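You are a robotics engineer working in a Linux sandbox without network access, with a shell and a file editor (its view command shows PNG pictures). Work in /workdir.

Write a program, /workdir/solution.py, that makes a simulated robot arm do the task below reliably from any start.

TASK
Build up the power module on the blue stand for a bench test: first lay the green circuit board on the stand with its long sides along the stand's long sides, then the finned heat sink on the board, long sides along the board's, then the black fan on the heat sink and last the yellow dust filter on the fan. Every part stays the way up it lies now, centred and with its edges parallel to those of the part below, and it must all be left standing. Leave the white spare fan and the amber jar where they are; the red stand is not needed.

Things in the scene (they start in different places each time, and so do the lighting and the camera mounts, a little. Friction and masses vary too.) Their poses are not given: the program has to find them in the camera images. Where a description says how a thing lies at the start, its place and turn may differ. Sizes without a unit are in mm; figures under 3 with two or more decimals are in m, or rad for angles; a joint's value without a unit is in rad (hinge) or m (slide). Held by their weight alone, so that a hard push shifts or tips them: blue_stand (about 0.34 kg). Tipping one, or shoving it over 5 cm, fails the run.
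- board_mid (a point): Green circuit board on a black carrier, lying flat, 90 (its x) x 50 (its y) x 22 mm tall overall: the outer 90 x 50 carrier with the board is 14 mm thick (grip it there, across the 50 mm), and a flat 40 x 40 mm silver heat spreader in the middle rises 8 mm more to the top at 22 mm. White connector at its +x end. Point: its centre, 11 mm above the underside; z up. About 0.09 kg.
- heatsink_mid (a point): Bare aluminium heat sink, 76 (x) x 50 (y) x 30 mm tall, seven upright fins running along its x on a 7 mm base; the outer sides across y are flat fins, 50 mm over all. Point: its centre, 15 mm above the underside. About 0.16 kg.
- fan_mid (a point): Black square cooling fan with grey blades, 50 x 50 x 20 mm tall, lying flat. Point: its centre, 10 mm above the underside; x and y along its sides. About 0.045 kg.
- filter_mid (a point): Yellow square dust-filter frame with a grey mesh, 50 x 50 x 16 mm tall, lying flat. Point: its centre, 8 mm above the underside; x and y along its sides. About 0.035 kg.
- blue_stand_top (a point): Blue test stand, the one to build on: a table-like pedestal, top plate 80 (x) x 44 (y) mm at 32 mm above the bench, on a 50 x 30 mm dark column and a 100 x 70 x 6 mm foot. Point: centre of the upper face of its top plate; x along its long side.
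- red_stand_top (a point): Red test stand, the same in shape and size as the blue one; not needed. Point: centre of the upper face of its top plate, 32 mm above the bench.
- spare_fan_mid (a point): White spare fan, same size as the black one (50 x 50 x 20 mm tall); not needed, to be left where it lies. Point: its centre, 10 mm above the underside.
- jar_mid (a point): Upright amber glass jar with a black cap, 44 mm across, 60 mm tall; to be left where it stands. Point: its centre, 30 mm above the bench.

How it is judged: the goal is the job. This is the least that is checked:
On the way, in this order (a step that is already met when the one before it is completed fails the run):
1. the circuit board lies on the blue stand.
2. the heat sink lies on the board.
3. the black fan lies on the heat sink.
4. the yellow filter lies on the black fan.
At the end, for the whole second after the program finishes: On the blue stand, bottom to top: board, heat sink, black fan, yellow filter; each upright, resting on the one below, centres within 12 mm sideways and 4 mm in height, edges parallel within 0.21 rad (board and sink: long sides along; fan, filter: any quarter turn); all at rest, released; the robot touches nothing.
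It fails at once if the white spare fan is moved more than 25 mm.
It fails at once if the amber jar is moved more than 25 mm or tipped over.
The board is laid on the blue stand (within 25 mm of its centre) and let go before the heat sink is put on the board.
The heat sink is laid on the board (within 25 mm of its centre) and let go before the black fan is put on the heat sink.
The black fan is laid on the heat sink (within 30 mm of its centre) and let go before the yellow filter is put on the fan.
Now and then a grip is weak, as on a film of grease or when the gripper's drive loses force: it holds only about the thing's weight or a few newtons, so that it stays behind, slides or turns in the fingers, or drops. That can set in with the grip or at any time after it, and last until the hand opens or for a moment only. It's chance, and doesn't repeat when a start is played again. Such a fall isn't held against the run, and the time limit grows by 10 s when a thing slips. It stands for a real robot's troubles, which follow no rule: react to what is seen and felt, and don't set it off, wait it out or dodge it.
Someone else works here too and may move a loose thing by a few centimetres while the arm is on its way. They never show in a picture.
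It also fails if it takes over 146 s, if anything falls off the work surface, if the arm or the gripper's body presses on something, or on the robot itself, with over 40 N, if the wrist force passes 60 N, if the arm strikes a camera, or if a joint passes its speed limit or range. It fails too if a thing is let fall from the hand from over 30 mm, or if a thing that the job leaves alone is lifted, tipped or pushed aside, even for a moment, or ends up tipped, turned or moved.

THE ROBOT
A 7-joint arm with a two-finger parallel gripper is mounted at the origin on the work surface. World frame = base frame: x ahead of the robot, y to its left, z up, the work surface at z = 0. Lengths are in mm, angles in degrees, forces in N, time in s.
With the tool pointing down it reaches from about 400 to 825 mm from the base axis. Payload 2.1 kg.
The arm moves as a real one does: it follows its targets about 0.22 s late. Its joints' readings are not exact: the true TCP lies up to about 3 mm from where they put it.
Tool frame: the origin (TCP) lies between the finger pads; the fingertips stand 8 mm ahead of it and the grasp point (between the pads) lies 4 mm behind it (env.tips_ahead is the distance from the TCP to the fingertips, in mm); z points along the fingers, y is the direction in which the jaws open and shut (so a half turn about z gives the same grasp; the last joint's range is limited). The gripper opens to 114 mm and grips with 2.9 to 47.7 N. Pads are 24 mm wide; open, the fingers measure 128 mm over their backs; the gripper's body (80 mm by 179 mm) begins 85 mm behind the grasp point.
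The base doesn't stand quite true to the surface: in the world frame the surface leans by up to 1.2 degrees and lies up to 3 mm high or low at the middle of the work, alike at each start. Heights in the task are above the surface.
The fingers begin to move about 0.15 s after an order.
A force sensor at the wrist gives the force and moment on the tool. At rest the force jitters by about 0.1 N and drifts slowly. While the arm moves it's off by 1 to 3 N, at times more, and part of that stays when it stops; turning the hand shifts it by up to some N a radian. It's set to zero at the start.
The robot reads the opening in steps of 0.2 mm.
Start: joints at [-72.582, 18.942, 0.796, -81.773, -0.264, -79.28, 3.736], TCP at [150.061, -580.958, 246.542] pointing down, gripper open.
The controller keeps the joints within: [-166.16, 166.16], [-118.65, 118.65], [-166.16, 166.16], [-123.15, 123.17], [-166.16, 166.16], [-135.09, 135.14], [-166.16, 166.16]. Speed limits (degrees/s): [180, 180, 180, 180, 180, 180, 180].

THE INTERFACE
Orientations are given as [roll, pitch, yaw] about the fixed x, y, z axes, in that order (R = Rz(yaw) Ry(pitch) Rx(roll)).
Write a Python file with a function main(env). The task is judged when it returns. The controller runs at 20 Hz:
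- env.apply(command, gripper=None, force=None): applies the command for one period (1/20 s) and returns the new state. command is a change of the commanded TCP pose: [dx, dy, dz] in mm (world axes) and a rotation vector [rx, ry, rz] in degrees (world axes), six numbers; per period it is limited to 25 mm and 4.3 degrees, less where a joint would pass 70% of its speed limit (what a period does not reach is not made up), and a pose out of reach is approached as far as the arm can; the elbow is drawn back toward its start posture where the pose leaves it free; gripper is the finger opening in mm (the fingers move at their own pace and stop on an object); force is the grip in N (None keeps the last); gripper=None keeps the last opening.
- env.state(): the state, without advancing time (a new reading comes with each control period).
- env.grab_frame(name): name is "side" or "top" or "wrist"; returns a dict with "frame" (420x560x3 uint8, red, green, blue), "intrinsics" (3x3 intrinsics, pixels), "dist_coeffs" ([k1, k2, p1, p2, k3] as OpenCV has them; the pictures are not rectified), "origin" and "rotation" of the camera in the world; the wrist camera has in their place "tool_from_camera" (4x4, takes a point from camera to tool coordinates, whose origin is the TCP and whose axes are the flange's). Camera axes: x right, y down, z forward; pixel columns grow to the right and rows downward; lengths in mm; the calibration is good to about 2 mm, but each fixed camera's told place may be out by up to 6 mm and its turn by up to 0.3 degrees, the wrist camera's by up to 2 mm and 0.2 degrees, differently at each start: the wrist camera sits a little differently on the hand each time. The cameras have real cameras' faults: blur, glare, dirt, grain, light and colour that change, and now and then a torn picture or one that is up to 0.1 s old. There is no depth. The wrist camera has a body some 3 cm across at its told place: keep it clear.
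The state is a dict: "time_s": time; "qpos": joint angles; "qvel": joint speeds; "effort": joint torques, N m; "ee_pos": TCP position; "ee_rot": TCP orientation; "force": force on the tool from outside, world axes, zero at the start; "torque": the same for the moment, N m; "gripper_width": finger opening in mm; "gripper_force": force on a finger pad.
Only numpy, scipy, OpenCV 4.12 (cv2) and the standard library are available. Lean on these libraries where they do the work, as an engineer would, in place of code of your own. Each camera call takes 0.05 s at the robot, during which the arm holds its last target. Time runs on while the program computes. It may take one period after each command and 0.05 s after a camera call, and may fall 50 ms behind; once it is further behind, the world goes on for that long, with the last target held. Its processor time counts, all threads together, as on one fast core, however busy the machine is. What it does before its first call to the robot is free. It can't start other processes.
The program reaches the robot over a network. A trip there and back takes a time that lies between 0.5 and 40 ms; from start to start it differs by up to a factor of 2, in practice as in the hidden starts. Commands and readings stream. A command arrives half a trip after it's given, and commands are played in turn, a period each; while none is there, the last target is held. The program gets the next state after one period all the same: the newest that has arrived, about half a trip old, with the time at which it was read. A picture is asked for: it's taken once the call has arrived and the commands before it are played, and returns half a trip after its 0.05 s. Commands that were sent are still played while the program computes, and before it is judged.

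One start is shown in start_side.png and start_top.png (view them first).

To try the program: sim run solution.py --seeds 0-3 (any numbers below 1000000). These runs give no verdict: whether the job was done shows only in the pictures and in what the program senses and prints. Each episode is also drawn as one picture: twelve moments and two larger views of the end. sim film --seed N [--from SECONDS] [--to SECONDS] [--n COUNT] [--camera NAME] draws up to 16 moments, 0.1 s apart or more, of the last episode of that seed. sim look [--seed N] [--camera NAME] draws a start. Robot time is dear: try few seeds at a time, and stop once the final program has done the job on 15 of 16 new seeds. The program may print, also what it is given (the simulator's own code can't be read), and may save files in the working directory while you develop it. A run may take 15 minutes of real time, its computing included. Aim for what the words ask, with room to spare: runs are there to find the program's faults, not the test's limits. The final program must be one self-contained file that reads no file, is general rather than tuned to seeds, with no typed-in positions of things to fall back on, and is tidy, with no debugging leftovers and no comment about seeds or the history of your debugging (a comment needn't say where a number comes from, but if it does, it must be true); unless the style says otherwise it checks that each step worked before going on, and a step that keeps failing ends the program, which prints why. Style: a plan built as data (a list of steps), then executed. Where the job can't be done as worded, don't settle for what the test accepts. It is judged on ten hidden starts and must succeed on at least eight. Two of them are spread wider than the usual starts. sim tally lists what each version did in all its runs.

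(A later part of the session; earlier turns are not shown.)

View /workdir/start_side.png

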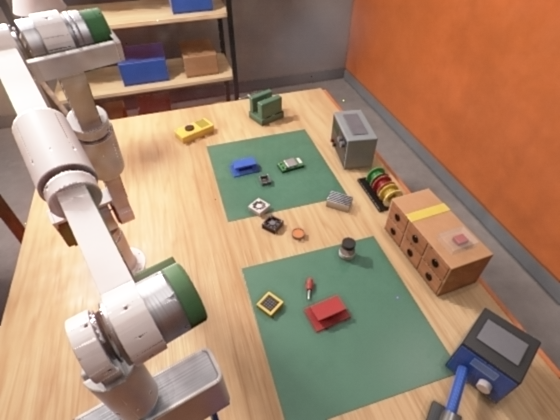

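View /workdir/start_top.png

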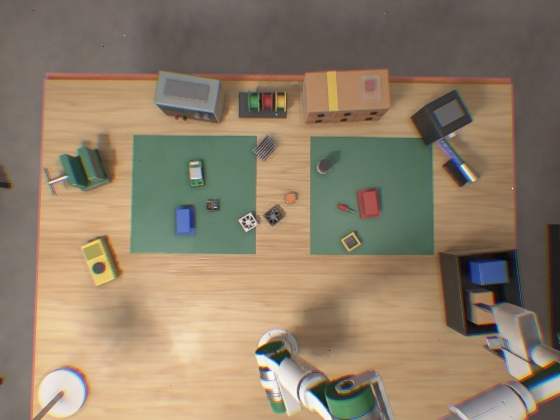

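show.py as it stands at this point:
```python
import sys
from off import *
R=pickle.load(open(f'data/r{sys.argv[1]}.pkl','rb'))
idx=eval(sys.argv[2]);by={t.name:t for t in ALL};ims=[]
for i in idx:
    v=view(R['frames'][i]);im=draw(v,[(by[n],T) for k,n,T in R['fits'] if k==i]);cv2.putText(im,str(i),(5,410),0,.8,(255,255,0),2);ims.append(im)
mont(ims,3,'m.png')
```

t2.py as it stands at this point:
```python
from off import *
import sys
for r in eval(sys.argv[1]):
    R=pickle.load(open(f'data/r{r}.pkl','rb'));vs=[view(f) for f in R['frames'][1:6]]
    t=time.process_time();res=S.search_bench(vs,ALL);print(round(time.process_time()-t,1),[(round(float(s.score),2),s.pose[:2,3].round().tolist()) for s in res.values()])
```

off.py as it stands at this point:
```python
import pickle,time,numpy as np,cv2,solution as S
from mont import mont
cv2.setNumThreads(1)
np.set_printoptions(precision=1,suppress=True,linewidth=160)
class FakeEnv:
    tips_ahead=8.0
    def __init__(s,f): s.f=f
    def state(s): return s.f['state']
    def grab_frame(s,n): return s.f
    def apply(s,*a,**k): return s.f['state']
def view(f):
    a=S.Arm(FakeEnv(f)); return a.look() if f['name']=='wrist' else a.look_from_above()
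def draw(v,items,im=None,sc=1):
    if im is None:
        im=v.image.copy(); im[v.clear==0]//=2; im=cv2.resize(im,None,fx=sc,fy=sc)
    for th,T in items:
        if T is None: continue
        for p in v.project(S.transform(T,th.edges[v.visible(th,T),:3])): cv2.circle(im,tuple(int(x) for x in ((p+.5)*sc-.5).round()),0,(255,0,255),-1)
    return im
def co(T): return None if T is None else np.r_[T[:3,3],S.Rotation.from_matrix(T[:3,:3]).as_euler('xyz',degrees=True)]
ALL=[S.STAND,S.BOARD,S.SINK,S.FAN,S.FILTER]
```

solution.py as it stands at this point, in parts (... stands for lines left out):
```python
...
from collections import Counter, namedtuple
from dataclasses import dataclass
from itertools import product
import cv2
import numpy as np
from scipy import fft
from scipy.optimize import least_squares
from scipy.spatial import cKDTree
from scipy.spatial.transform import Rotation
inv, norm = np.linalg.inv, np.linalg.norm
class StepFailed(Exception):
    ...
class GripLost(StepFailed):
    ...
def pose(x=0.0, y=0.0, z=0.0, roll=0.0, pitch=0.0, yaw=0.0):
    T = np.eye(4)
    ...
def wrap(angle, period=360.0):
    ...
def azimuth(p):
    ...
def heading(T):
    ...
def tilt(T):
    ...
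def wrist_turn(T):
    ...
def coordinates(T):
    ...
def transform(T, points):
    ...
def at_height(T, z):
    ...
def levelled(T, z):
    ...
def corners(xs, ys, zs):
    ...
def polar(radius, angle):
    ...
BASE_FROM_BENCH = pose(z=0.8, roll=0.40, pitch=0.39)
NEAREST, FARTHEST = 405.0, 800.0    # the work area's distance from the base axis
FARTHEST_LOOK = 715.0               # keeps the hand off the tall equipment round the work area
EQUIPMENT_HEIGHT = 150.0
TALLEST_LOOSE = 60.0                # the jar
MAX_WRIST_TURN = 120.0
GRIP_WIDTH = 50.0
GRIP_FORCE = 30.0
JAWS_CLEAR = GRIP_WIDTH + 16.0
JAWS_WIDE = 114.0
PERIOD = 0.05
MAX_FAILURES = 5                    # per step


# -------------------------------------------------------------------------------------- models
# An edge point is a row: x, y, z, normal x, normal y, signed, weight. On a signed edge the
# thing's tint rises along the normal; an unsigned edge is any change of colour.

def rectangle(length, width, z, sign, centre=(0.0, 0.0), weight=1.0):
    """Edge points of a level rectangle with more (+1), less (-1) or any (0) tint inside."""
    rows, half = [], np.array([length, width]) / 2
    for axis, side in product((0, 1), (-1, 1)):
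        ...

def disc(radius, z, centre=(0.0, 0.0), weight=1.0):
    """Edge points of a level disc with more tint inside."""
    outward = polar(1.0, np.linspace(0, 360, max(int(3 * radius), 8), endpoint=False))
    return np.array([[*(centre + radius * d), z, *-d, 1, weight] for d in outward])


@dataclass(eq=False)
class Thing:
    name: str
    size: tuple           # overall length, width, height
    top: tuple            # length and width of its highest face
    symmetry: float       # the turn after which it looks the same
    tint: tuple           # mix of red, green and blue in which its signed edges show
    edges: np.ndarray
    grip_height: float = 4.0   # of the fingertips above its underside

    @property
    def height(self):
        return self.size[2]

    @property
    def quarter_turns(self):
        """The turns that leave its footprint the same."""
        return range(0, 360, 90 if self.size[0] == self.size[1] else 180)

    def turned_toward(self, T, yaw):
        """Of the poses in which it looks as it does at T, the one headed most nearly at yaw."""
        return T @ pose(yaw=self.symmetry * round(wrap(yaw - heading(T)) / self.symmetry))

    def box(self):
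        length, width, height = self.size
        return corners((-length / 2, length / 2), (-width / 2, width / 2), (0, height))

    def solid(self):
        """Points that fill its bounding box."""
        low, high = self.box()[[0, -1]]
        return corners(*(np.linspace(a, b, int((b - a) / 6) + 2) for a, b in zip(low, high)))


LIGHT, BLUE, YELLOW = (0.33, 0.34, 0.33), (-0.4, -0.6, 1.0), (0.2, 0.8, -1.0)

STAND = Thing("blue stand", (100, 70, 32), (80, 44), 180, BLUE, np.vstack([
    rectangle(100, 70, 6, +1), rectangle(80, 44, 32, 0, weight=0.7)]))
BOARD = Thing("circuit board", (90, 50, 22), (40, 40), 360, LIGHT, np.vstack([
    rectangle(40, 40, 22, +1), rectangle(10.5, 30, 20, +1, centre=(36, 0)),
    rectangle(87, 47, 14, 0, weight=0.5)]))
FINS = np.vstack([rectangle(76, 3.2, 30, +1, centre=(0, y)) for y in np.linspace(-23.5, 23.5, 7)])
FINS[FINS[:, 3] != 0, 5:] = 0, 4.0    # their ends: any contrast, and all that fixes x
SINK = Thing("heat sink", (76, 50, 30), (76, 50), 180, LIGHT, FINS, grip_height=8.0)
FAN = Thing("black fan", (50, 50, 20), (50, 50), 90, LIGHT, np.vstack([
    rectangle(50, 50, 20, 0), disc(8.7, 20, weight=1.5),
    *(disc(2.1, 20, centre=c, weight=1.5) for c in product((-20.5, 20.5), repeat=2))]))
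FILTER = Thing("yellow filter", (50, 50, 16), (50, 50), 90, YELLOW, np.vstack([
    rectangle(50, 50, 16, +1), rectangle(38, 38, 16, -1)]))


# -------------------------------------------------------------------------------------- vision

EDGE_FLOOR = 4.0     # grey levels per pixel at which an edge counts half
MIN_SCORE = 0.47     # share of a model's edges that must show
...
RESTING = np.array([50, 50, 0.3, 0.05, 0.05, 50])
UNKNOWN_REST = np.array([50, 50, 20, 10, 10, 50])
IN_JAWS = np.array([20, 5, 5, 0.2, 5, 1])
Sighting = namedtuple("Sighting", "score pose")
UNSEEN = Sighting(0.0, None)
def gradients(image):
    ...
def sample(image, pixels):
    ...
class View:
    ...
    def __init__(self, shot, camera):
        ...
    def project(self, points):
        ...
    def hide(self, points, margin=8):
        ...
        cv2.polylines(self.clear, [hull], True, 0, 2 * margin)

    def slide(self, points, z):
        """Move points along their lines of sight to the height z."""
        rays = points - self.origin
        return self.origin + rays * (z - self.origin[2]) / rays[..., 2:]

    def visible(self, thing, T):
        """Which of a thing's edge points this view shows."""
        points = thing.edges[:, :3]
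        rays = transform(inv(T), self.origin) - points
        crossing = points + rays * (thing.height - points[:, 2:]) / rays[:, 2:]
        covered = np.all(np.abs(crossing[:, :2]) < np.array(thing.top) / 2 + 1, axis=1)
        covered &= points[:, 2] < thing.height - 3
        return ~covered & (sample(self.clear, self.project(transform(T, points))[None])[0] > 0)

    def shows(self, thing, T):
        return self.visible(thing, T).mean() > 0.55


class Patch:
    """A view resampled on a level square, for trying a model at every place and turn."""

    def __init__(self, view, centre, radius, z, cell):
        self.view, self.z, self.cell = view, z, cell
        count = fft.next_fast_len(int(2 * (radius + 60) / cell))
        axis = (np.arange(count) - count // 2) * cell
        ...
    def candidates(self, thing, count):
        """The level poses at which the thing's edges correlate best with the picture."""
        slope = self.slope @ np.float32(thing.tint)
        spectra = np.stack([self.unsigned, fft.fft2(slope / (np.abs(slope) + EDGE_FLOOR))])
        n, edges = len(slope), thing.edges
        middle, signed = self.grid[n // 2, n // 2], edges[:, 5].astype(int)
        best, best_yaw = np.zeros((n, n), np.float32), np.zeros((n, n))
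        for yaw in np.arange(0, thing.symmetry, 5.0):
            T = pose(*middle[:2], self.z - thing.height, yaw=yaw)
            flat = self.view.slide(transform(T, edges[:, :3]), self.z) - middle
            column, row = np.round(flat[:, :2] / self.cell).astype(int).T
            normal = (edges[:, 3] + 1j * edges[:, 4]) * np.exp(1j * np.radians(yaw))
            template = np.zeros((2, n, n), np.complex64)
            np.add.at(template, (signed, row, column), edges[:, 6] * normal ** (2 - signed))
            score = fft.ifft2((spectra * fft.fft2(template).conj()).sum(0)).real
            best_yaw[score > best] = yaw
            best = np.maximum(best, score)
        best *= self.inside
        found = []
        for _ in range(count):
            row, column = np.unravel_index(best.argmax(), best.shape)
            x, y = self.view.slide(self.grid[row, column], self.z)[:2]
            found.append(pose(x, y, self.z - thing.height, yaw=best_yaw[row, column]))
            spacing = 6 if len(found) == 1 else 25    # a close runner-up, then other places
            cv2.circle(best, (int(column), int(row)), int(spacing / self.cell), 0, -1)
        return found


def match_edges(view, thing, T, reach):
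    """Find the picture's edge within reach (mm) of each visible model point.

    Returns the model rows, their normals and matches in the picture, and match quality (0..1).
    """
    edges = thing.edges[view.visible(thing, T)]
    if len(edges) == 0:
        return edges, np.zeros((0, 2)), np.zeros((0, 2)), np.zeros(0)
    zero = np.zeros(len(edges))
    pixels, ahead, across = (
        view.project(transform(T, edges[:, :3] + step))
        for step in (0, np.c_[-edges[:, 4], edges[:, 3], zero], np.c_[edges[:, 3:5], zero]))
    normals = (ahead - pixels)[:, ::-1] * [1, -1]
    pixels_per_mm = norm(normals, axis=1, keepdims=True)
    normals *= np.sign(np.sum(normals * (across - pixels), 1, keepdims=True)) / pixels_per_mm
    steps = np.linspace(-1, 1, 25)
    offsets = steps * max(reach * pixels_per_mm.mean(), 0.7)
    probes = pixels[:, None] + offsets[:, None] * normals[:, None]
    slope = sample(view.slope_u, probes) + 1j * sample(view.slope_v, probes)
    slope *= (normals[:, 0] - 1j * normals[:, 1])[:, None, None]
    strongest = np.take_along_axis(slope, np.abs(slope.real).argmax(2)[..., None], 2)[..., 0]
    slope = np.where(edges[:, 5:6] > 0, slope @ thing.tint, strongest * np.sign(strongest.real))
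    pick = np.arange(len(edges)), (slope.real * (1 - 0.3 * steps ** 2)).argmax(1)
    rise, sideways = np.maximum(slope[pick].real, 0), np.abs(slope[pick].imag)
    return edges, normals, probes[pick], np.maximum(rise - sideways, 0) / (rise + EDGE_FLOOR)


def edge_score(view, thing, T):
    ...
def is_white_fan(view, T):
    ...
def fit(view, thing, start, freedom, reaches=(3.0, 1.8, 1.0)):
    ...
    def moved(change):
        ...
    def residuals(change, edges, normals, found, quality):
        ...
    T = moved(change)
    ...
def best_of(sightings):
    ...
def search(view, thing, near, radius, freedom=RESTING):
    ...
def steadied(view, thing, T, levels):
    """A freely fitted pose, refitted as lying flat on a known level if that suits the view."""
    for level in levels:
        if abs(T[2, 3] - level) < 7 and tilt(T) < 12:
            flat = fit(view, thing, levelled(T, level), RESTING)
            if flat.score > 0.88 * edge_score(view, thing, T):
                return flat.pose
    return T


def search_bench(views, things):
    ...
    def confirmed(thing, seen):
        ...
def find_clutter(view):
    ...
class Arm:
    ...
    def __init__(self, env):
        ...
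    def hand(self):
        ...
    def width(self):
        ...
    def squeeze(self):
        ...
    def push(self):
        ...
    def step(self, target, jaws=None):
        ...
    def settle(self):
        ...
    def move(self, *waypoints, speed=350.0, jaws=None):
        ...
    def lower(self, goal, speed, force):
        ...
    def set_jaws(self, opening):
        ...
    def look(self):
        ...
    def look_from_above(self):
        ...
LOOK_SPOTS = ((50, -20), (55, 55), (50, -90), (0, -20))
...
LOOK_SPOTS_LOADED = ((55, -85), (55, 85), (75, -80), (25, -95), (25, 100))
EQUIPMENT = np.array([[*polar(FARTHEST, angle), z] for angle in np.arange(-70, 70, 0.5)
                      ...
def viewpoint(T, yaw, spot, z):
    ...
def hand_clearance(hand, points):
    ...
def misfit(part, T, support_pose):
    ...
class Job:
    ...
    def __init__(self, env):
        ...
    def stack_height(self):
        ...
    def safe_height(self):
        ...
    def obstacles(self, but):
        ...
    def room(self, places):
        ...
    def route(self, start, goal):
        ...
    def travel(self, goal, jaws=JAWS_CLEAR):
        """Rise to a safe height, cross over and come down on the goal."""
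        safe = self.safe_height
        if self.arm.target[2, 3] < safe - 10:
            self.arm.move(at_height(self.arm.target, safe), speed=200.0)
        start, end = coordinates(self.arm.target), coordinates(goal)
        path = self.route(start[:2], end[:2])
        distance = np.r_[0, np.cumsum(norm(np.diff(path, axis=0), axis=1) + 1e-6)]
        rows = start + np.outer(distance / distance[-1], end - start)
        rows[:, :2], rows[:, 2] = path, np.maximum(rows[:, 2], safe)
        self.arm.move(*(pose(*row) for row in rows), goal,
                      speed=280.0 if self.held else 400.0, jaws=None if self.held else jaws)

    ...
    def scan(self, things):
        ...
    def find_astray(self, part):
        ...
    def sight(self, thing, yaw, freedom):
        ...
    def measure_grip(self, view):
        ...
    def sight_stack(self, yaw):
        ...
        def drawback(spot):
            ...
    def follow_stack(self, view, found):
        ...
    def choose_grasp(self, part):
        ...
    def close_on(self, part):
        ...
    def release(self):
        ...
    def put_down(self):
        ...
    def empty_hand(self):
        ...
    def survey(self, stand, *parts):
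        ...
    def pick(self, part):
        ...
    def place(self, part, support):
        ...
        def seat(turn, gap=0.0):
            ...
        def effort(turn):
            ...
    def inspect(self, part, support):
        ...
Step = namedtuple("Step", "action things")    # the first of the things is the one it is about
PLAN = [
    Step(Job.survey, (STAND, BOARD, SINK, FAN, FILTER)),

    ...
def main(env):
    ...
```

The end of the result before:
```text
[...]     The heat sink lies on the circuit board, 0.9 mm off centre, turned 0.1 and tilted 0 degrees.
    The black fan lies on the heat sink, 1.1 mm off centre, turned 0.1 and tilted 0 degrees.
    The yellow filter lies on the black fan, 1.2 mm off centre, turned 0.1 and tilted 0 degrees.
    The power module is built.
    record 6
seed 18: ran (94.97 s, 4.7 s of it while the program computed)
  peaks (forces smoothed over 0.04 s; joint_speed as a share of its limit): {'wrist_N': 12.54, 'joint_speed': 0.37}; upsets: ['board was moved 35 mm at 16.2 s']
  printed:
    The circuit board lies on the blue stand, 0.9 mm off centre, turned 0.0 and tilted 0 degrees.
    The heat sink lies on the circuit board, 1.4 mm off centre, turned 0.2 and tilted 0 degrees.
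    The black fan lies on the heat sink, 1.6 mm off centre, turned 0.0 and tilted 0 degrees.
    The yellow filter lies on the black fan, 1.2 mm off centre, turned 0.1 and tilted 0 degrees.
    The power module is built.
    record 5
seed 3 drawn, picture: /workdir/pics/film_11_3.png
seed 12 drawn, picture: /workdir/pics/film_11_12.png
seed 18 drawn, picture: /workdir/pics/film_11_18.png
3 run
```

```bash
cd /workdir; sed -n '30,200p' data/r7.txt; cat data/r6.txt; python3 show.py 7 'range(20,29)'
```

View /workdir/m.png

```text
  55.4 f19 steadied heat sink 0.84 [441.4 344.9  55.1  -1.3   0.2  18.9] -> [441.3 345.6  54.3  -0.    0.   18.9]
  55.4 f19 PRINT The heat sink lies on the circuit board, 1.6 mm off centre, turned 0.0 and tilted 0 degrees.
  58.7 f20 search black fan 0.66 [ 277.  -337.6    2.3    1.9    2.8   76.9]
  58.7 f20 steadied black fan 0.66 [ 277.  -337.6    2.3    1.9    2.8   76.9] -> [ 277.7 -336.7    0.     0.    -0.    76.8]
  60.5 f21 steadied black fan 0.55 [ 278.  -339.7    7.1    6.9    5.8   78.8] -> [ 278.  -339.7    7.1    6.9    5.8   78.8]
  62.7 f21 lower False hand [ 278.7 -339.2   11.7   -5.8    6.9  -11.8] goal [ 278.5 -339.4   11. ]
  64.5 f23 grip black fan 7.3 0.56 [ 1.  -1.3 -8.9  0.1 -6.1  0.3] w 49.9 F 29.8
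  64.5 f23 PRINT pick failed at 64 s: the black fan slid in the jaws.
  66.0 f23 lower True hand [ 278.7 -339.3   10.9   -5.8    7.   -11.8] goal [ 278.5 -339.3    9.1]
  67.8 f23 released
  71.0 f24 search black fan 0.66 [ 276.3 -339.7    0.2   -0.7    2.8  -12.1]
  71.0 f24 steadied black fan 0.66 [ 276.3 -339.7    0.2   -0.7    2.8  -12.1] -> [ 277.3 -339.7    0.     0.     0.   -12.2]
  72.6 f25 steadied black fan 0.59 [ 278.  -342.4    7.1   -5.7    6.7  -10.9] -> [ 278.  -342.4    7.1   -5.7    6.7  -10.9]
  74.8 f25 lower False hand [ 278.3 -341.9   11.6   -5.7    6.7  -10.9] goal [ 278.5 -342.1   11.1]
  76.5 f27 grip black fan 7.1 0.57 [ 1.4 -1.3 -8.6  0.1 -6.2  0.4] w 49.9 F 29.8
  76.5 f27 PRINT pick failed at 77 s: the black fan slid in the jaws.
  78.0 f27 lower True hand [ 278.3 -341.9   10.8   -5.6    6.7  -10.9] goal [ 278.4 -341.9    9.1]
  79.7 f27 released
  83.0 f28 search black fan 0.65 [ 278.2 -342.3    1.8    1.3   -2.5  -11.1]
  83.0 f28 steadied black fan 0.65 [ 278.2 -342.3    1.8    1.3   -2.5  -11.1] -> [ 277.2 -342.5    0.     0.    -0.   -11. ]
  84.6 f29 steadied black fan 0.58 [ 277.8 -345.1    7.1   -5.5    7.    -9.9] -> [ 277.8 -345.1    7.1   -5.5    7.    -9.9]
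  86.8 f29 lower False hand [ 278.2 -344.6   11.5   -5.5    7.    -9.9] goal [ 278.4 -344.8   11. ]
  88.6 f31 grip black fan 7.4 0.56 [ 1.4 -1.3 -8.7  0.1 -6.5  0.3] w 49.9 F 29.8
  88.6 f31 PRINT pick failed at 89 s: the black fan slid in the jaws.
  90.1 f31 lower True hand [ 278.2 -344.7   10.8   -5.5    7.    -9.8] goal [ 278.3 -344.6    9.1]
  91.8 f31 released
  95.1 f32 search black fan 0.65 [ 277.5 -344.    -0.1    3.2   -0.6  -10. ]
  95.1 f32 steadied black fan 0.65 [ 277.5 -344.    -0.1    3.2   -0.6  -10. ] -> [ 277.1 -345.     0.     0.    -0.    -9.9]
  96.7 f33 steadied black fan 0.6 [ 277.4 -347.9    6.6   -6.4    7.5   -8.6] -> [ 277.1 -345.2    0.2    0.     0.   -10. ]
  98.9 f33 lower False hand [ 276.9 -344.9    4.6    0.     0.   -10. ] goal [ 277.1 -345.2    4.2]
 100.6 f35 grip black fan 0.0 0.67 [ 0.3 -0.9 -4.1 -0.  -0.   0.2] w 49.8 F 30.0
 105.4 f36 grip black fan 0.0 0.57 [ 0.3 -0.9 -4.1 -0.  -0.   0.2] w 49.8 F 30.0
 105.4 f36 search heat sink 0.81 [440.6 345.6  54.3   0.    0.   19. ]
 107.1 f37 grip black fan 0.0 0.58 [ 0.3 -0.9 -4.1 -0.  -0.   0.2] w 49.8 F 30.0
 108.2 f37 lower True hand [440.2 346.8  87.9   0.   -0.   18.9] goal [440.  346.3  82.1]
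 109.9 f37 released
 112.0 f38 search black fan 0.64 [442.3 347.2  86.1   1.7  -3.1  18.5]
 112.0 f38 steadied black fan 0.64 [442.3 347.2  86.1   1.7  -3.1  18.5] -> [441.4 346.5  84.1   0.   -0.   18.6]
 112.0 f38 PRINT The black fan lies on the heat sink, 1.1 mm off centre, turned 0.4 and tilted 0 degrees.
 114.1 f39 search yellow filter 0.73 [555.8 131.9   1.1  -1.1  -1.8  21.4]
 114.1 f39 steadied yellow filter 0.73 [555.8 131.9   1.1  -1.1  -1.8  21.4] -> [555.3 132.    0.   -0.   -0.   21.4]
 116.1 f40 steadied yellow filter 0.7 [555.6 130.6   3.   -4.3   4.8  21.9] -> [554.8 131.7   0.   -0.    0.   21.3]
 118.2 f40 lower False hand [554.7 131.6   4.6   0.    0.   21.3] goal [554.8 131.7   4. ]
 120.0 f42 grip yellow filter 0.0 0.59 [-0.3 -0.9 -4.6 -0.  -0.   0.2] w 49.8 F 30.0
 123.2 f43 grip yellow filter 0.0 0.6 [-0.3 -0.9 -4.6 -0.  -0.   0.2] w 49.8 F 30.0
 123.2 f43 search black fan 0.64 [440.  345.9  84.2   0.    0.   19.1]
 124.9 f44 grip yellow filter 0.0 0.6 [-0.3 -0.9 -4.6 -0.  -0.   0.2] w 49.8 F 30.0
 126.1 f44 lower True hand [439.8 346.8 108.   -0.    0.1  18.9] goal [440.  346.9 102.6]
 127.7 f44 released
 129.8 f45 search yellow filter 0.74 [441.5 345.6 105.9  -2.8  -0.5  18.9]
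 129.8 f45 steadied yellow filter 0.74 [441.5 345.6 105.9  -2.8  -0.5  18.9] -> [441.2 346.2 104.1  -0.    0.   18.9]
 129.8 f45 PRINT The yellow filter lies on the black fan, 1.2 mm off centre, turned 0.2 and tilted 0 degrees.
 129.8 f45 PRINT The power module is built.
  11.4 f5 bench blue stand 0.68 [470.7 524.1   0.    0.    0.   25.8]
  11.4 f5 bench circuit board 0.77 [458.1 307.1  -0.   -0.    0.  -69.2]
  11.4 f5 bench heat sink 0.78 [ 433.  -413.8   -0.    -0.    -0.    35. ]
  11.4 f5 bench black fan 0.62 [ 423.  -275.8   -0.    -0.    -0.    85.8]
  11.4 f5 bench yellow filter 0.69 [ 686.6 -132.7    0.    -0.     0.    43.6]
  17.6 f6 search circuit board 0.82 [458.2 307.8  -0.9  -0.9   0.5 -68.7]
  17.6 f6 steadied circuit board 0.82 [458.2 307.8  -0.9  -0.9   0.5 -68.7] -> [458.5 307.8  -0.1  -0.    0.  -68.7]
  19.7 f7 steadied circuit board 0.8 [458.4 306.6  -2.3   1.8  -1.4 -68.5] -> [457.7 307.3  -0.2   0.   -0.  -68.6]
  21.9 f7 lower False hand [457.9 307.5   4.5  -0.   -0.  111.4] goal [457.7 307.3   3.8]
  23.7 f9 grip circuit board 0.0 0.79 [  -0.4   -0.6   -4.6   -0.    -0.  -179.8] w 49.6 F 30.0
  27.9 f10 grip circuit board 0.0 0.78 [  -0.4   -0.6   -4.6   -0.    -0.  -179.8] w 49.6 F 30.0
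  27.9 f10 search blue stand 0.66 [470.5 523.2   0.2  -0.   -0.   25.2]
  30.4 f11 grip circuit board 0.0 0.79 [  -0.4   -0.6   -4.6   -0.    -0.  -179.8] w 49.6 F 30.0
  31.7 f11 lower True hand [470.8 524.1  35.   -0.   -0.   25.1] goal [470.6 523.9  30.6]
  33.4 f11 released
  35.4 f12 search circuit board 0.81 [ 471.1  524.1   31.4   -1.6   -0.7 -155. ]
  35.4 f12 steadied circuit board 0.81 [ 471.1  524.1   31.4   -1.6   -0.7 -155. ] -> [ 471.6  523.7   31.9   -0.    -0.  -155. ]
  35.4 f12 PRINT The circuit board lies on the blue stand, 1.2 mm off centre, turned 0.3 and tilted 0 degrees.
  39.2 f13 search heat sink 0.85 [ 433.  -413.     0.9   -0.4   -0.3   35. ]
  39.2 f13 steadied heat sink 0.85 [ 433.  -413.     0.9   -0.4   -0.3   35. ] -> [ 432.7 -412.9    0.2   -0.     0.    35. ]
  41.2 f14 steadied heat sink 0.82 [ 432.8 -413.2    0.8   -0.2    0.1   35. ] -> [ 432.6 -413.2    0.3    0.     0.    34.9]
  43.5 f14 lower False hand [ 432.5 -413.1    9.1   -0.    -0.    34.9] goal [ 432.6 -413.2    8.3]
  45.3 f16 grip heat sink 0.0 0.77 [ 0.  -0.8 -8.4  0.   0.   0.1] w 49.9 F 30.0
  51.5 f17 grip heat sink 0.0 0.81 [ 0.  -0.8 -8.4  0.   0.   0.1] w 49.9 F 30.0
  51.5 f17 search circuit board 0.77 [ 470.9  523.5   32.1   -0.    -0.  -155. ]
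  53.2 f18 grip heat sink 0.0 0.81 [ 0.  -0.8 -8.4  0.   0.   0.1] w 49.9 F 30.0
  54.4 f18 lower True hand [470.8 524.3  62.1  -0.   -0.   24.9] goal [470.6 524.3  56.4]
  56.1 f18 released
  57.3 f19 search heat sink 0.84 [471.7 523.9  54.8  -0.2   0.2  24.9]
  57.3 f19 steadied heat sink 0.84 [471.7 523.9  54.8  -0.2   0.2  24.9] -> [471.7 524.   54.3  -0.    0.   24.9]
  57.3 f19 PRINT The heat sink lies on the circuit board, 0.9 mm off centre, turned 0.1 and tilted 0 degrees.
  61.1 f20 search black fan 0.63 [ 423.1 -275.    -0.5   -1.7    0.1   85.7]
  61.1 f20 steadied black fan 0.63 [ 423.1 -275.    -0.5   -1.7    0.1   85.7] -> [ 422.6 -275.    -0.    -0.     0.    85.8]
  63.2 f21 steadied black fan 0.62 [ 422.5 -274.5    0.7   -0.6   -1.    85.9] -> [ 422.3 -274.7    0.1   -0.    -0.    85.8]
  65.5 f21 lower False hand [ 422.4 -274.6    5.     0.    -0.   -94.2] goal [ 422.3 -274.7    4.1]
  67.3 f23 grip black fan 0.0 0.6 [-0.5 -0.9 -4.7 -0.   0.   0. ] w 49.8 F 30.0
  72.7 f24 grip black fan 0.0 0.59 [-0.5 -0.9 -4.7 -0.   0.   0. ] w 49.8 F 30.0
  72.7 f24 search heat sink 0.78 [470.9 524.5  54.5   0.   -0.   25. ]
  74.4 f25 grip black fan 0.0 0.64 [-0.5 -0.9 -4.7 -0.   0.   0. ] w 49.8 F 30.0
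  75.6 f25 lower True hand [471.1 525.8  87.8   0.   -0.1  25. ] goal [471.  525.4  82.7]
  77.3 f25 released
  79.3 f26 search black fan 0.59 [471.  527.5  85.4   6.3  -1.5  24.6]
  79.3 f26 steadied black fan 0.59 [471.  527.5  85.4   6.3  -1.5  24.6] -> [471.3 525.5  84.1   0.   -0.   24.9]
  79.3 f26 PRINT The black fan lies on the heat sink, 1.1 mm off centre, turned 0.1 and tilted 0 degrees.
  82.7 f27 search yellow filter 0.69 [ 685.1 -132.9    2.3    1.1   -0.1   43.7]
  82.7 f27 steadied yellow filter 0.69 [ 685.1 -132.9    2.3    1.1   -0.1   43.7] -> [ 685.3 -133.1    0.1    0.     0.    43.8]
  84.9 f28 steadied yellow filter 0.71 [ 685.  -133.8    3.5    3.2    1.2   44.1] -> [ 684.9 -132.8    0.1    0.    -0.    43.6]
  87.1 f28 lower False hand [ 684.9 -132.8    5.2    0.    -0.   -46.4] goal [ 684.9 -132.8    4.1]
  88.9 f30 grip yellow filter 0.0 0.62 [-0.7 -1.  -5.  -0.   0.  -0.3] w 49.8 F 30.0
  94.4 f31 grip yellow filter 0.0 0.68 [-0.7 -1.  -5.  -0.   0.  -0.3] w 49.8 F 30.0
  94.4 f31 search black fan 0.59 [470.9 525.2  84.2   0.    0.   25. ]
  96.0 f32 grip yellow filter 0.0 0.65 [-0.7 -1.  -5.  -0.   0.  -0.3] w 49.8 F 30.0
  97.3 f32 lower True hand [471.3 526.5 108.1   0.   -0.1  25.3] goal [471.1 526.4 103. ]
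  99.0 f32 released
 101.0 f33 search yellow filter 0.71 [471.8 526.1 105.5  -0.1   0.1  25.1]
 101.0 f33 steadied yellow filter 0.71 [471.8 526.1 105.5  -0.1   0.1  25.1] -> [471.7 526.1 104.2  -0.    0.   25.1]
 101.0 f33 PRINT The yellow filter lies on the black fan, 1.2 mm off centre, turned 0.1 and tilted 0 degrees.
 101.0 f33 PRINT The power module is built.
```

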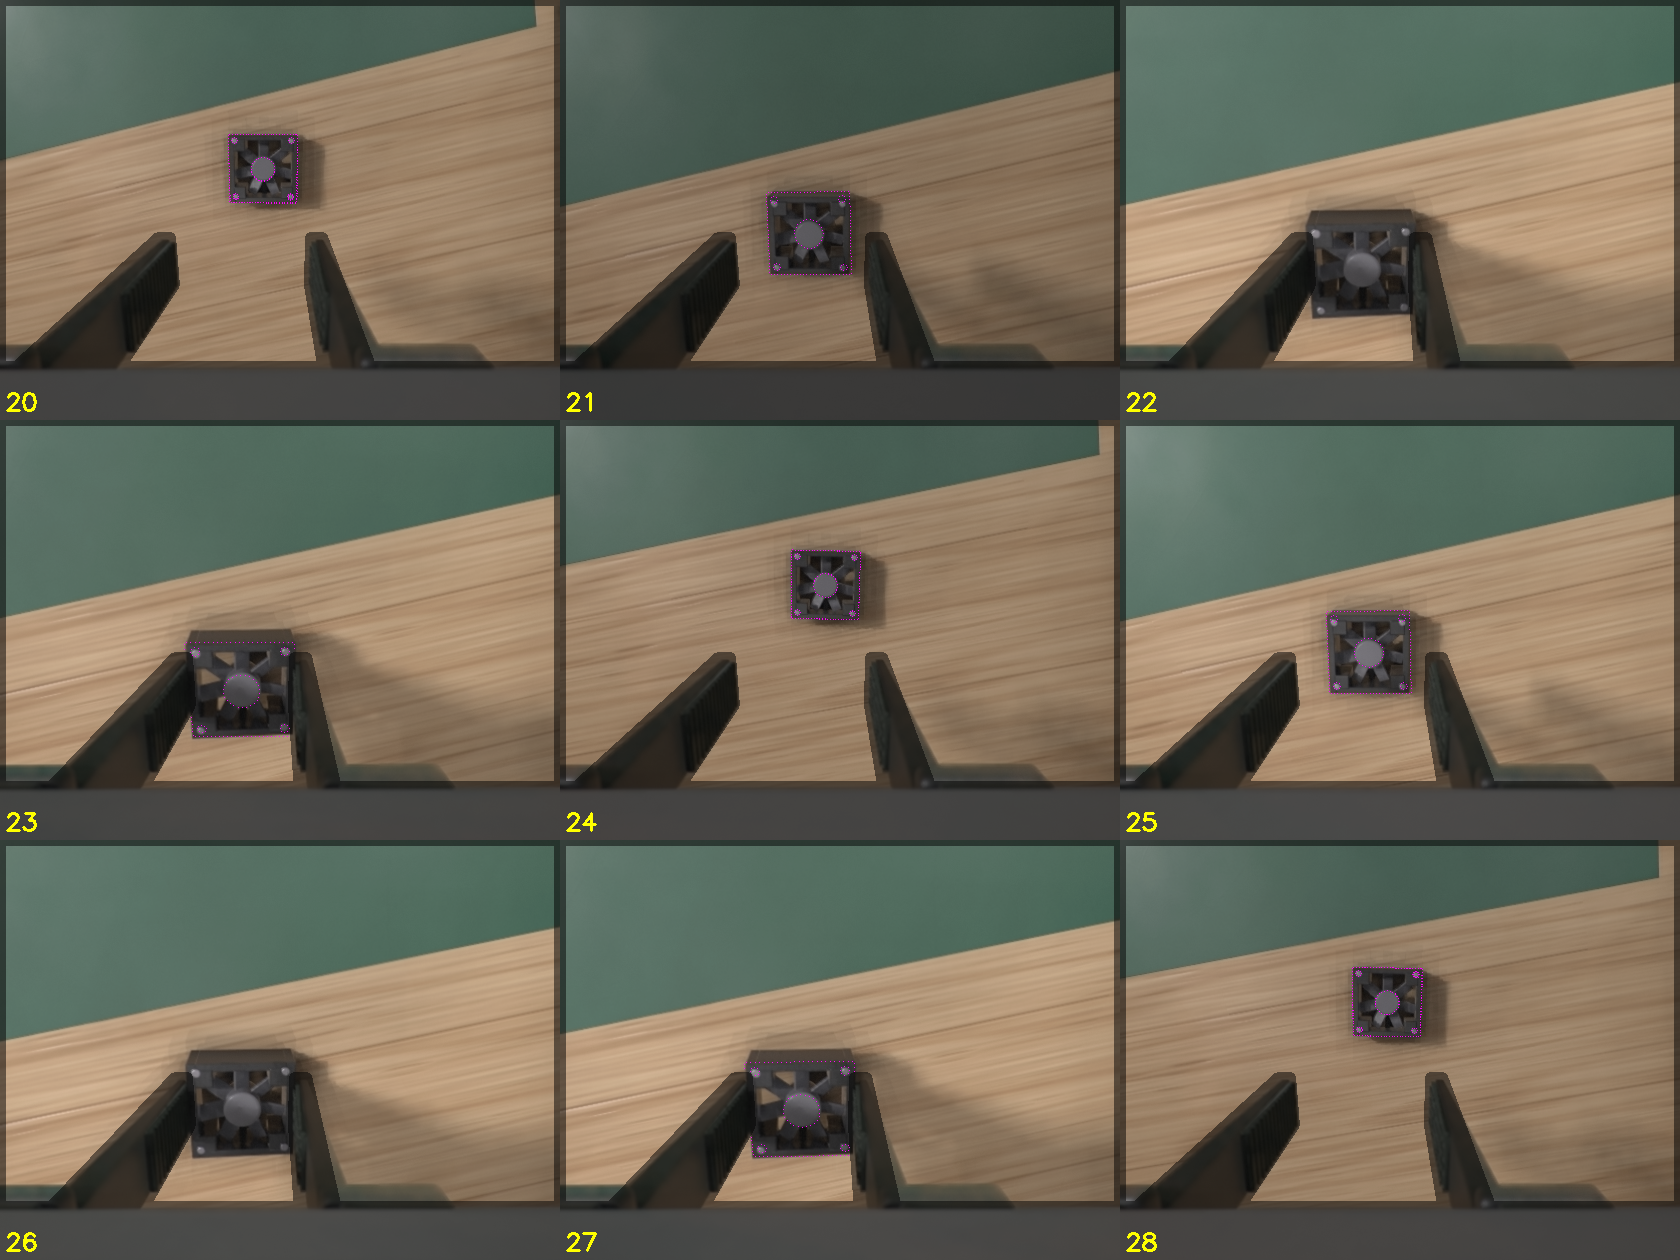

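```bash
cd /workdir; cat > ed.py <<'E'
class Ed:
    def __init__(s,p='solution.py'): s.p=p;s.s=open(p).read()
    def rep(s,a,b):
        assert s.s.count(a)==1,(s.s.count(a),a); s.s=s.s.replace(a,b)
    def between(s,a,b,new):
        i=s.s.index(a);j=s.s.index(b,i) if b else len(s.s);s.s=s.s[:i]+new+s.s[j:]
    def save(s): open(s.p,'w').write(s.s)
E
python3 - <<'E'
from ed import Ed
e=Ed()
e.between("# An edge point is a row","@dataclass",'''# An edge point is a row: x, y, z, normal x, normal y, signed, weight, outline. On a signed edge
# the thing's tint rises along the normal; an unsigned edge is any change of colour. An outline
# point tops an outer wall of the same colour as the face.

def rectangle(length, width, z, sign, centre=(0.0, 0.0), weight=1.0, outline=False):
    """Edge points of a level rectangle with more (+1), less (-1) or any (0) tint inside."""
    rows, half = [], np.array([length, width]) / 2
    for axis, side in product((0, 1), (-1, 1)):
        count = max(int(half[1 - axis]), 2)
        for along in (np.arange(count) + 0.5) / count * 2 - 1:
            point, normal = np.zeros(2), np.zeros(2)
            point[axis], point[1 - axis] = side * half[axis], along * half[1 - axis]
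            normal[axis] = -side * (sign or 1)
            rows.append([*(point + centre), z, *normal, abs(sign), weight, outline])
    return np.array(rows)


def disc(radius, z, centre=(0.0, 0.0), weight=1.0):
    """Edge points of a level disc with more tint inside."""
    outward = polar(1.0, np.linspace(0, 360, max(int(3 * radius), 8), endpoint=False))
    return np.array([[*(centre + radius * d), z, *-d, 1, weight, False] for d in outward])


''')
e.rep("rectangle(100, 70, 6, +1)","rectangle(100, 70, 6, +1, outline=True)")
e.rep("rectangle(87, 47, 14, 0, weight=0.5)","rectangle(87, 47, 14, +1, weight=0.5)")
e.rep("FINS[FINS[:, 3] != 0, 5:]","FINS[FINS[:, 3] != 0, 5:7]")
e.rep("rectangle(50, 50, 20, 0), disc","rectangle(50, 50, 20, 0, outline=True), disc")
e.rep("rectangle(50, 50, 16, +1)","rectangle(50, 50, 16, +1, outline=True)")
e.rep('''    def box(self):''','''    def edges_from(self, eye):
        """Its edge points that are not hidden under its top, seen from a point in its frame."""
        edges = self.edges.copy()
        rays = eye - edges[:, :3]
        crossing = edges[:, :2] + rays[:, :2] * (self.height - edges[:, 2:3]) / rays[:, 2:]
        covered = np.all(np.abs(crossing) < np.array(self.top) / 2 + 1, axis=1)
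        covered &= edges[:, 2] < self.height - 3
        wall_shows = (edges[:, 7] > 0) & (np.sum(rays[:, :2] * edges[:, 3:5], axis=1) < 0)
        edges[wall_shows, 2] = 0.0    # there the contrast is at the foot of the wall
        return edges[~covered]

    def box(self):''')
e.between("    def visible(self","class Patch",'''    def visible(self, thing, T):
        """The edge points of a thing at a pose that this view shows."""
        edges = thing.edges_from(transform(inv(T), self.origin))
        return edges[sample(self.clear, self.project(transform(T, edges[:, :3]))[None])[0] > 0]

    def shows(self, thing, T):
        return len(self.visible(thing, T)) > 0.55 * len(thing.edges)


''')
e.rep('''        n, edges = len(slope), thing.edges
        middle, signed = self.grid[n // 2, n // 2], edges[:, 5].astype(int)
''','''        n = len(slope)
        middle = self.grid[n // 2, n // 2]
''')
e.rep('''            flat = self.view.slide(transform(T, edges''','''            edges = thing.edges_from(transform(inv(T), self.view.origin))
            signed = edges[:, 5].astype(int)
            flat = self.view.slide(transform(T, edges''')
e.rep("edges = thing.edges[view.visible(thing, T)]","edges = view.visible(thing, T)")
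e.rep("if abs(T[2, 3] - level) < 7 and tilt(T) < 12:","if abs(T[2, 3] - level) < 12 and tilt(T) < 18:")
e.rep('''        if self.arm.target[2, 3] < safe - 10:
            self.arm.move(at_height(self.arm.target, safe), speed=200.0)
''','')
e.save()
E
sed -i 's/th.edges\[v.visible(th,T),:3\]/v.visible(th,T)[:,:3]/' off.py
cat > t5.py <<'E'
from off import *
import sys,collections
by={t.name:t for t in ALL};st=collections.defaultdict(list)
for r in eval(sys.argv[1]):
    R=pickle.load(open(f'data/r{r}.pkl','rb'));last={}
    for k,n,T in R['fits']: last[k,n]=T
    for (k,n),T in last.items():
        if T is None: continue
        f=R['frames'][k];v=view(f);th=by[n];hand=S.Arm(FakeEnv(f)).hand
        held=f['state']['gripper_width']<55 and S.norm((hand-T)[:3,3])<20
        if held:
            s=S.fit(v,th,T,S.IN_JAWS);g=co(S.inv(hand)@s.pose);st[n,'held'].append((s.score,g[2]+th.grip_height,g[4],g[0],r,k))
        else:
            lv=min([0,32,54,84,104],key=lambda z:abs(z-T[2,3]));T0=S.levelled(T,lv)
            if f['state']['gripper_width']<55: v.hide(S.transform(hand@S.pose(z=-8),S.SINK.box()))
            a=S.fit(v,th,T0,S.RESTING);s=S.fit(v,th,T0,S.UNKNOWN_REST)
            if s.pose is not None: st[n,'free'].append((a.score,s.pose[2,3]-lv,S.tilt(s.pose),a.score/s.score,r,k))
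np.set_printoptions(precision=2)
for k,a in sorted(st.items()):
    a=np.array(a);print(k,len(a),'min',a.min(0)[:4],'med',np.median(a,0)[:4],'max',a.max(0)[:4],'worst',a[a[:,0].argmin(),4:])
E
python3 t5.py 'range(8)'; python3 t2.py 'range(8)'
```

```text
('black fan', 'free') 41 min [ 0.53 -5.83  0.25  0.96] med [0.63 0.09 2.45 1.  ] max [0.7  3.01 8.09 1.06] worst [ 5. 21.]
('black fan', 'held') 34 min [ 0.57 -7.31 -3.57 -3.46] med [ 0.63  0.71  1.08 -0.32] max [0.74 5.62 6.29 0.67] worst [ 5. 23.]
('blue stand', 'free') 8 min [ 0.65 -2.59  0.33  0.99] med [ 0.68 -0.76  1.07  0.99] max [0.72 0.43 2.14 1.  ] worst [ 0. 10.]
('circuit board', 'free') 35 min [ 0.66 -4.86  0.37  0.92] med [ 0.76 -2.2   1.35  0.99] max [0.82 0.5  3.7  1.01] worst [ 3. 11.]
('circuit board', 'held') 30 min [ 0.65 -3.4  -1.93 -1.75] med [ 0.72 -1.59 -0.28 -1.08] max [ 0.78 -0.26  3.35 -0.44] worst [ 1. 10.]
('heat sink', 'free') 32 min [ 0.74 -0.81  0.09  0.99] med [0.81 0.48 0.56 1.  ] max [0.85 2.03 2.74 1.01] worst [ 5. 14.]
('heat sink', 'held') 29 min [ 0.64 -5.69 -0.64 -0.82] med [ 0.78 -0.12  0.35 -0.13] max [0.83 1.03 1.18 0.33] worst [ 3. 21.]
('yellow filter', 'free') 24 min [ 0.65 -6.7   0.19  0.98] med [0.73 0.49 1.89 1.  ] max [0.76 3.03 8.05 1.  ] worst [ 0. 28.]
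('yellow filter', 'held') 29 min [ 0.58 -9.26 -2.26 -7.18] med [ 0.66 -1.22 -0.3  -0.69] max [ 0.7   1.14 10.53  0.6 ] worst [ 4. 33.]
3.6 [(0.67, [425.0, -338.0]), (0.72, [451.0, 254.0]), (0.78, [644.0, 179.0]), (0.63, [546.0, -134.0]), (0.6, [501.0, -25.0])]
3.6 [(0.68, [474.0, -120.0]), (0.73, [431.0, 291.0]), (0.75, [415.0, 149.0]), (0.63, [688.0, 68.0]), (0.69, [586.0, -197.0])]
3.8 [(0.77, [597.0, -52.0]), (0.76, [394.0, -219.0]), (0.76, [308.0, 341.0]), (0.62, [520.0, 313.0]), (0.66, [565.0, 42.0])]
3.4 [(0.71, [451.0, 9.0]), (0.64, [287.0, -361.0]), (0.78, [695.0, 180.0]), (0.59, [392.0, 281.0]), (0.72, [673.0, -153.0])]
3.9 [(0.65, [404.0, -396.0]), (0.78, [580.0, -388.0]), (0.79, [491.0, 152.0]), (0.58, [477.0, -116.0]), (0.7, [679.0, 234.0])]
3.7 [(0.66, [500.0, -100.0]), (0.73, [698.0, 149.0]), (0.75, [431.0, -267.0]), (0.55, [448.0, 351.0]), (0.65, [468.0, 192.0])]
3.5 [(0.68, [471.0, 524.0]), (0.76, [458.0, 307.0]), (0.78, [433.0, -414.0]), (0.63, [423.0, -276.0]), (0.7, [687.0, -133.0])]
3.7 [(0.69, [439.0, 342.0]), (0.78, [562.0, -373.0]), (0.78, [682.0, 192.0]), (0.68, [277.0, -337.0]), (0.68, [555.0, 131.0])]
```

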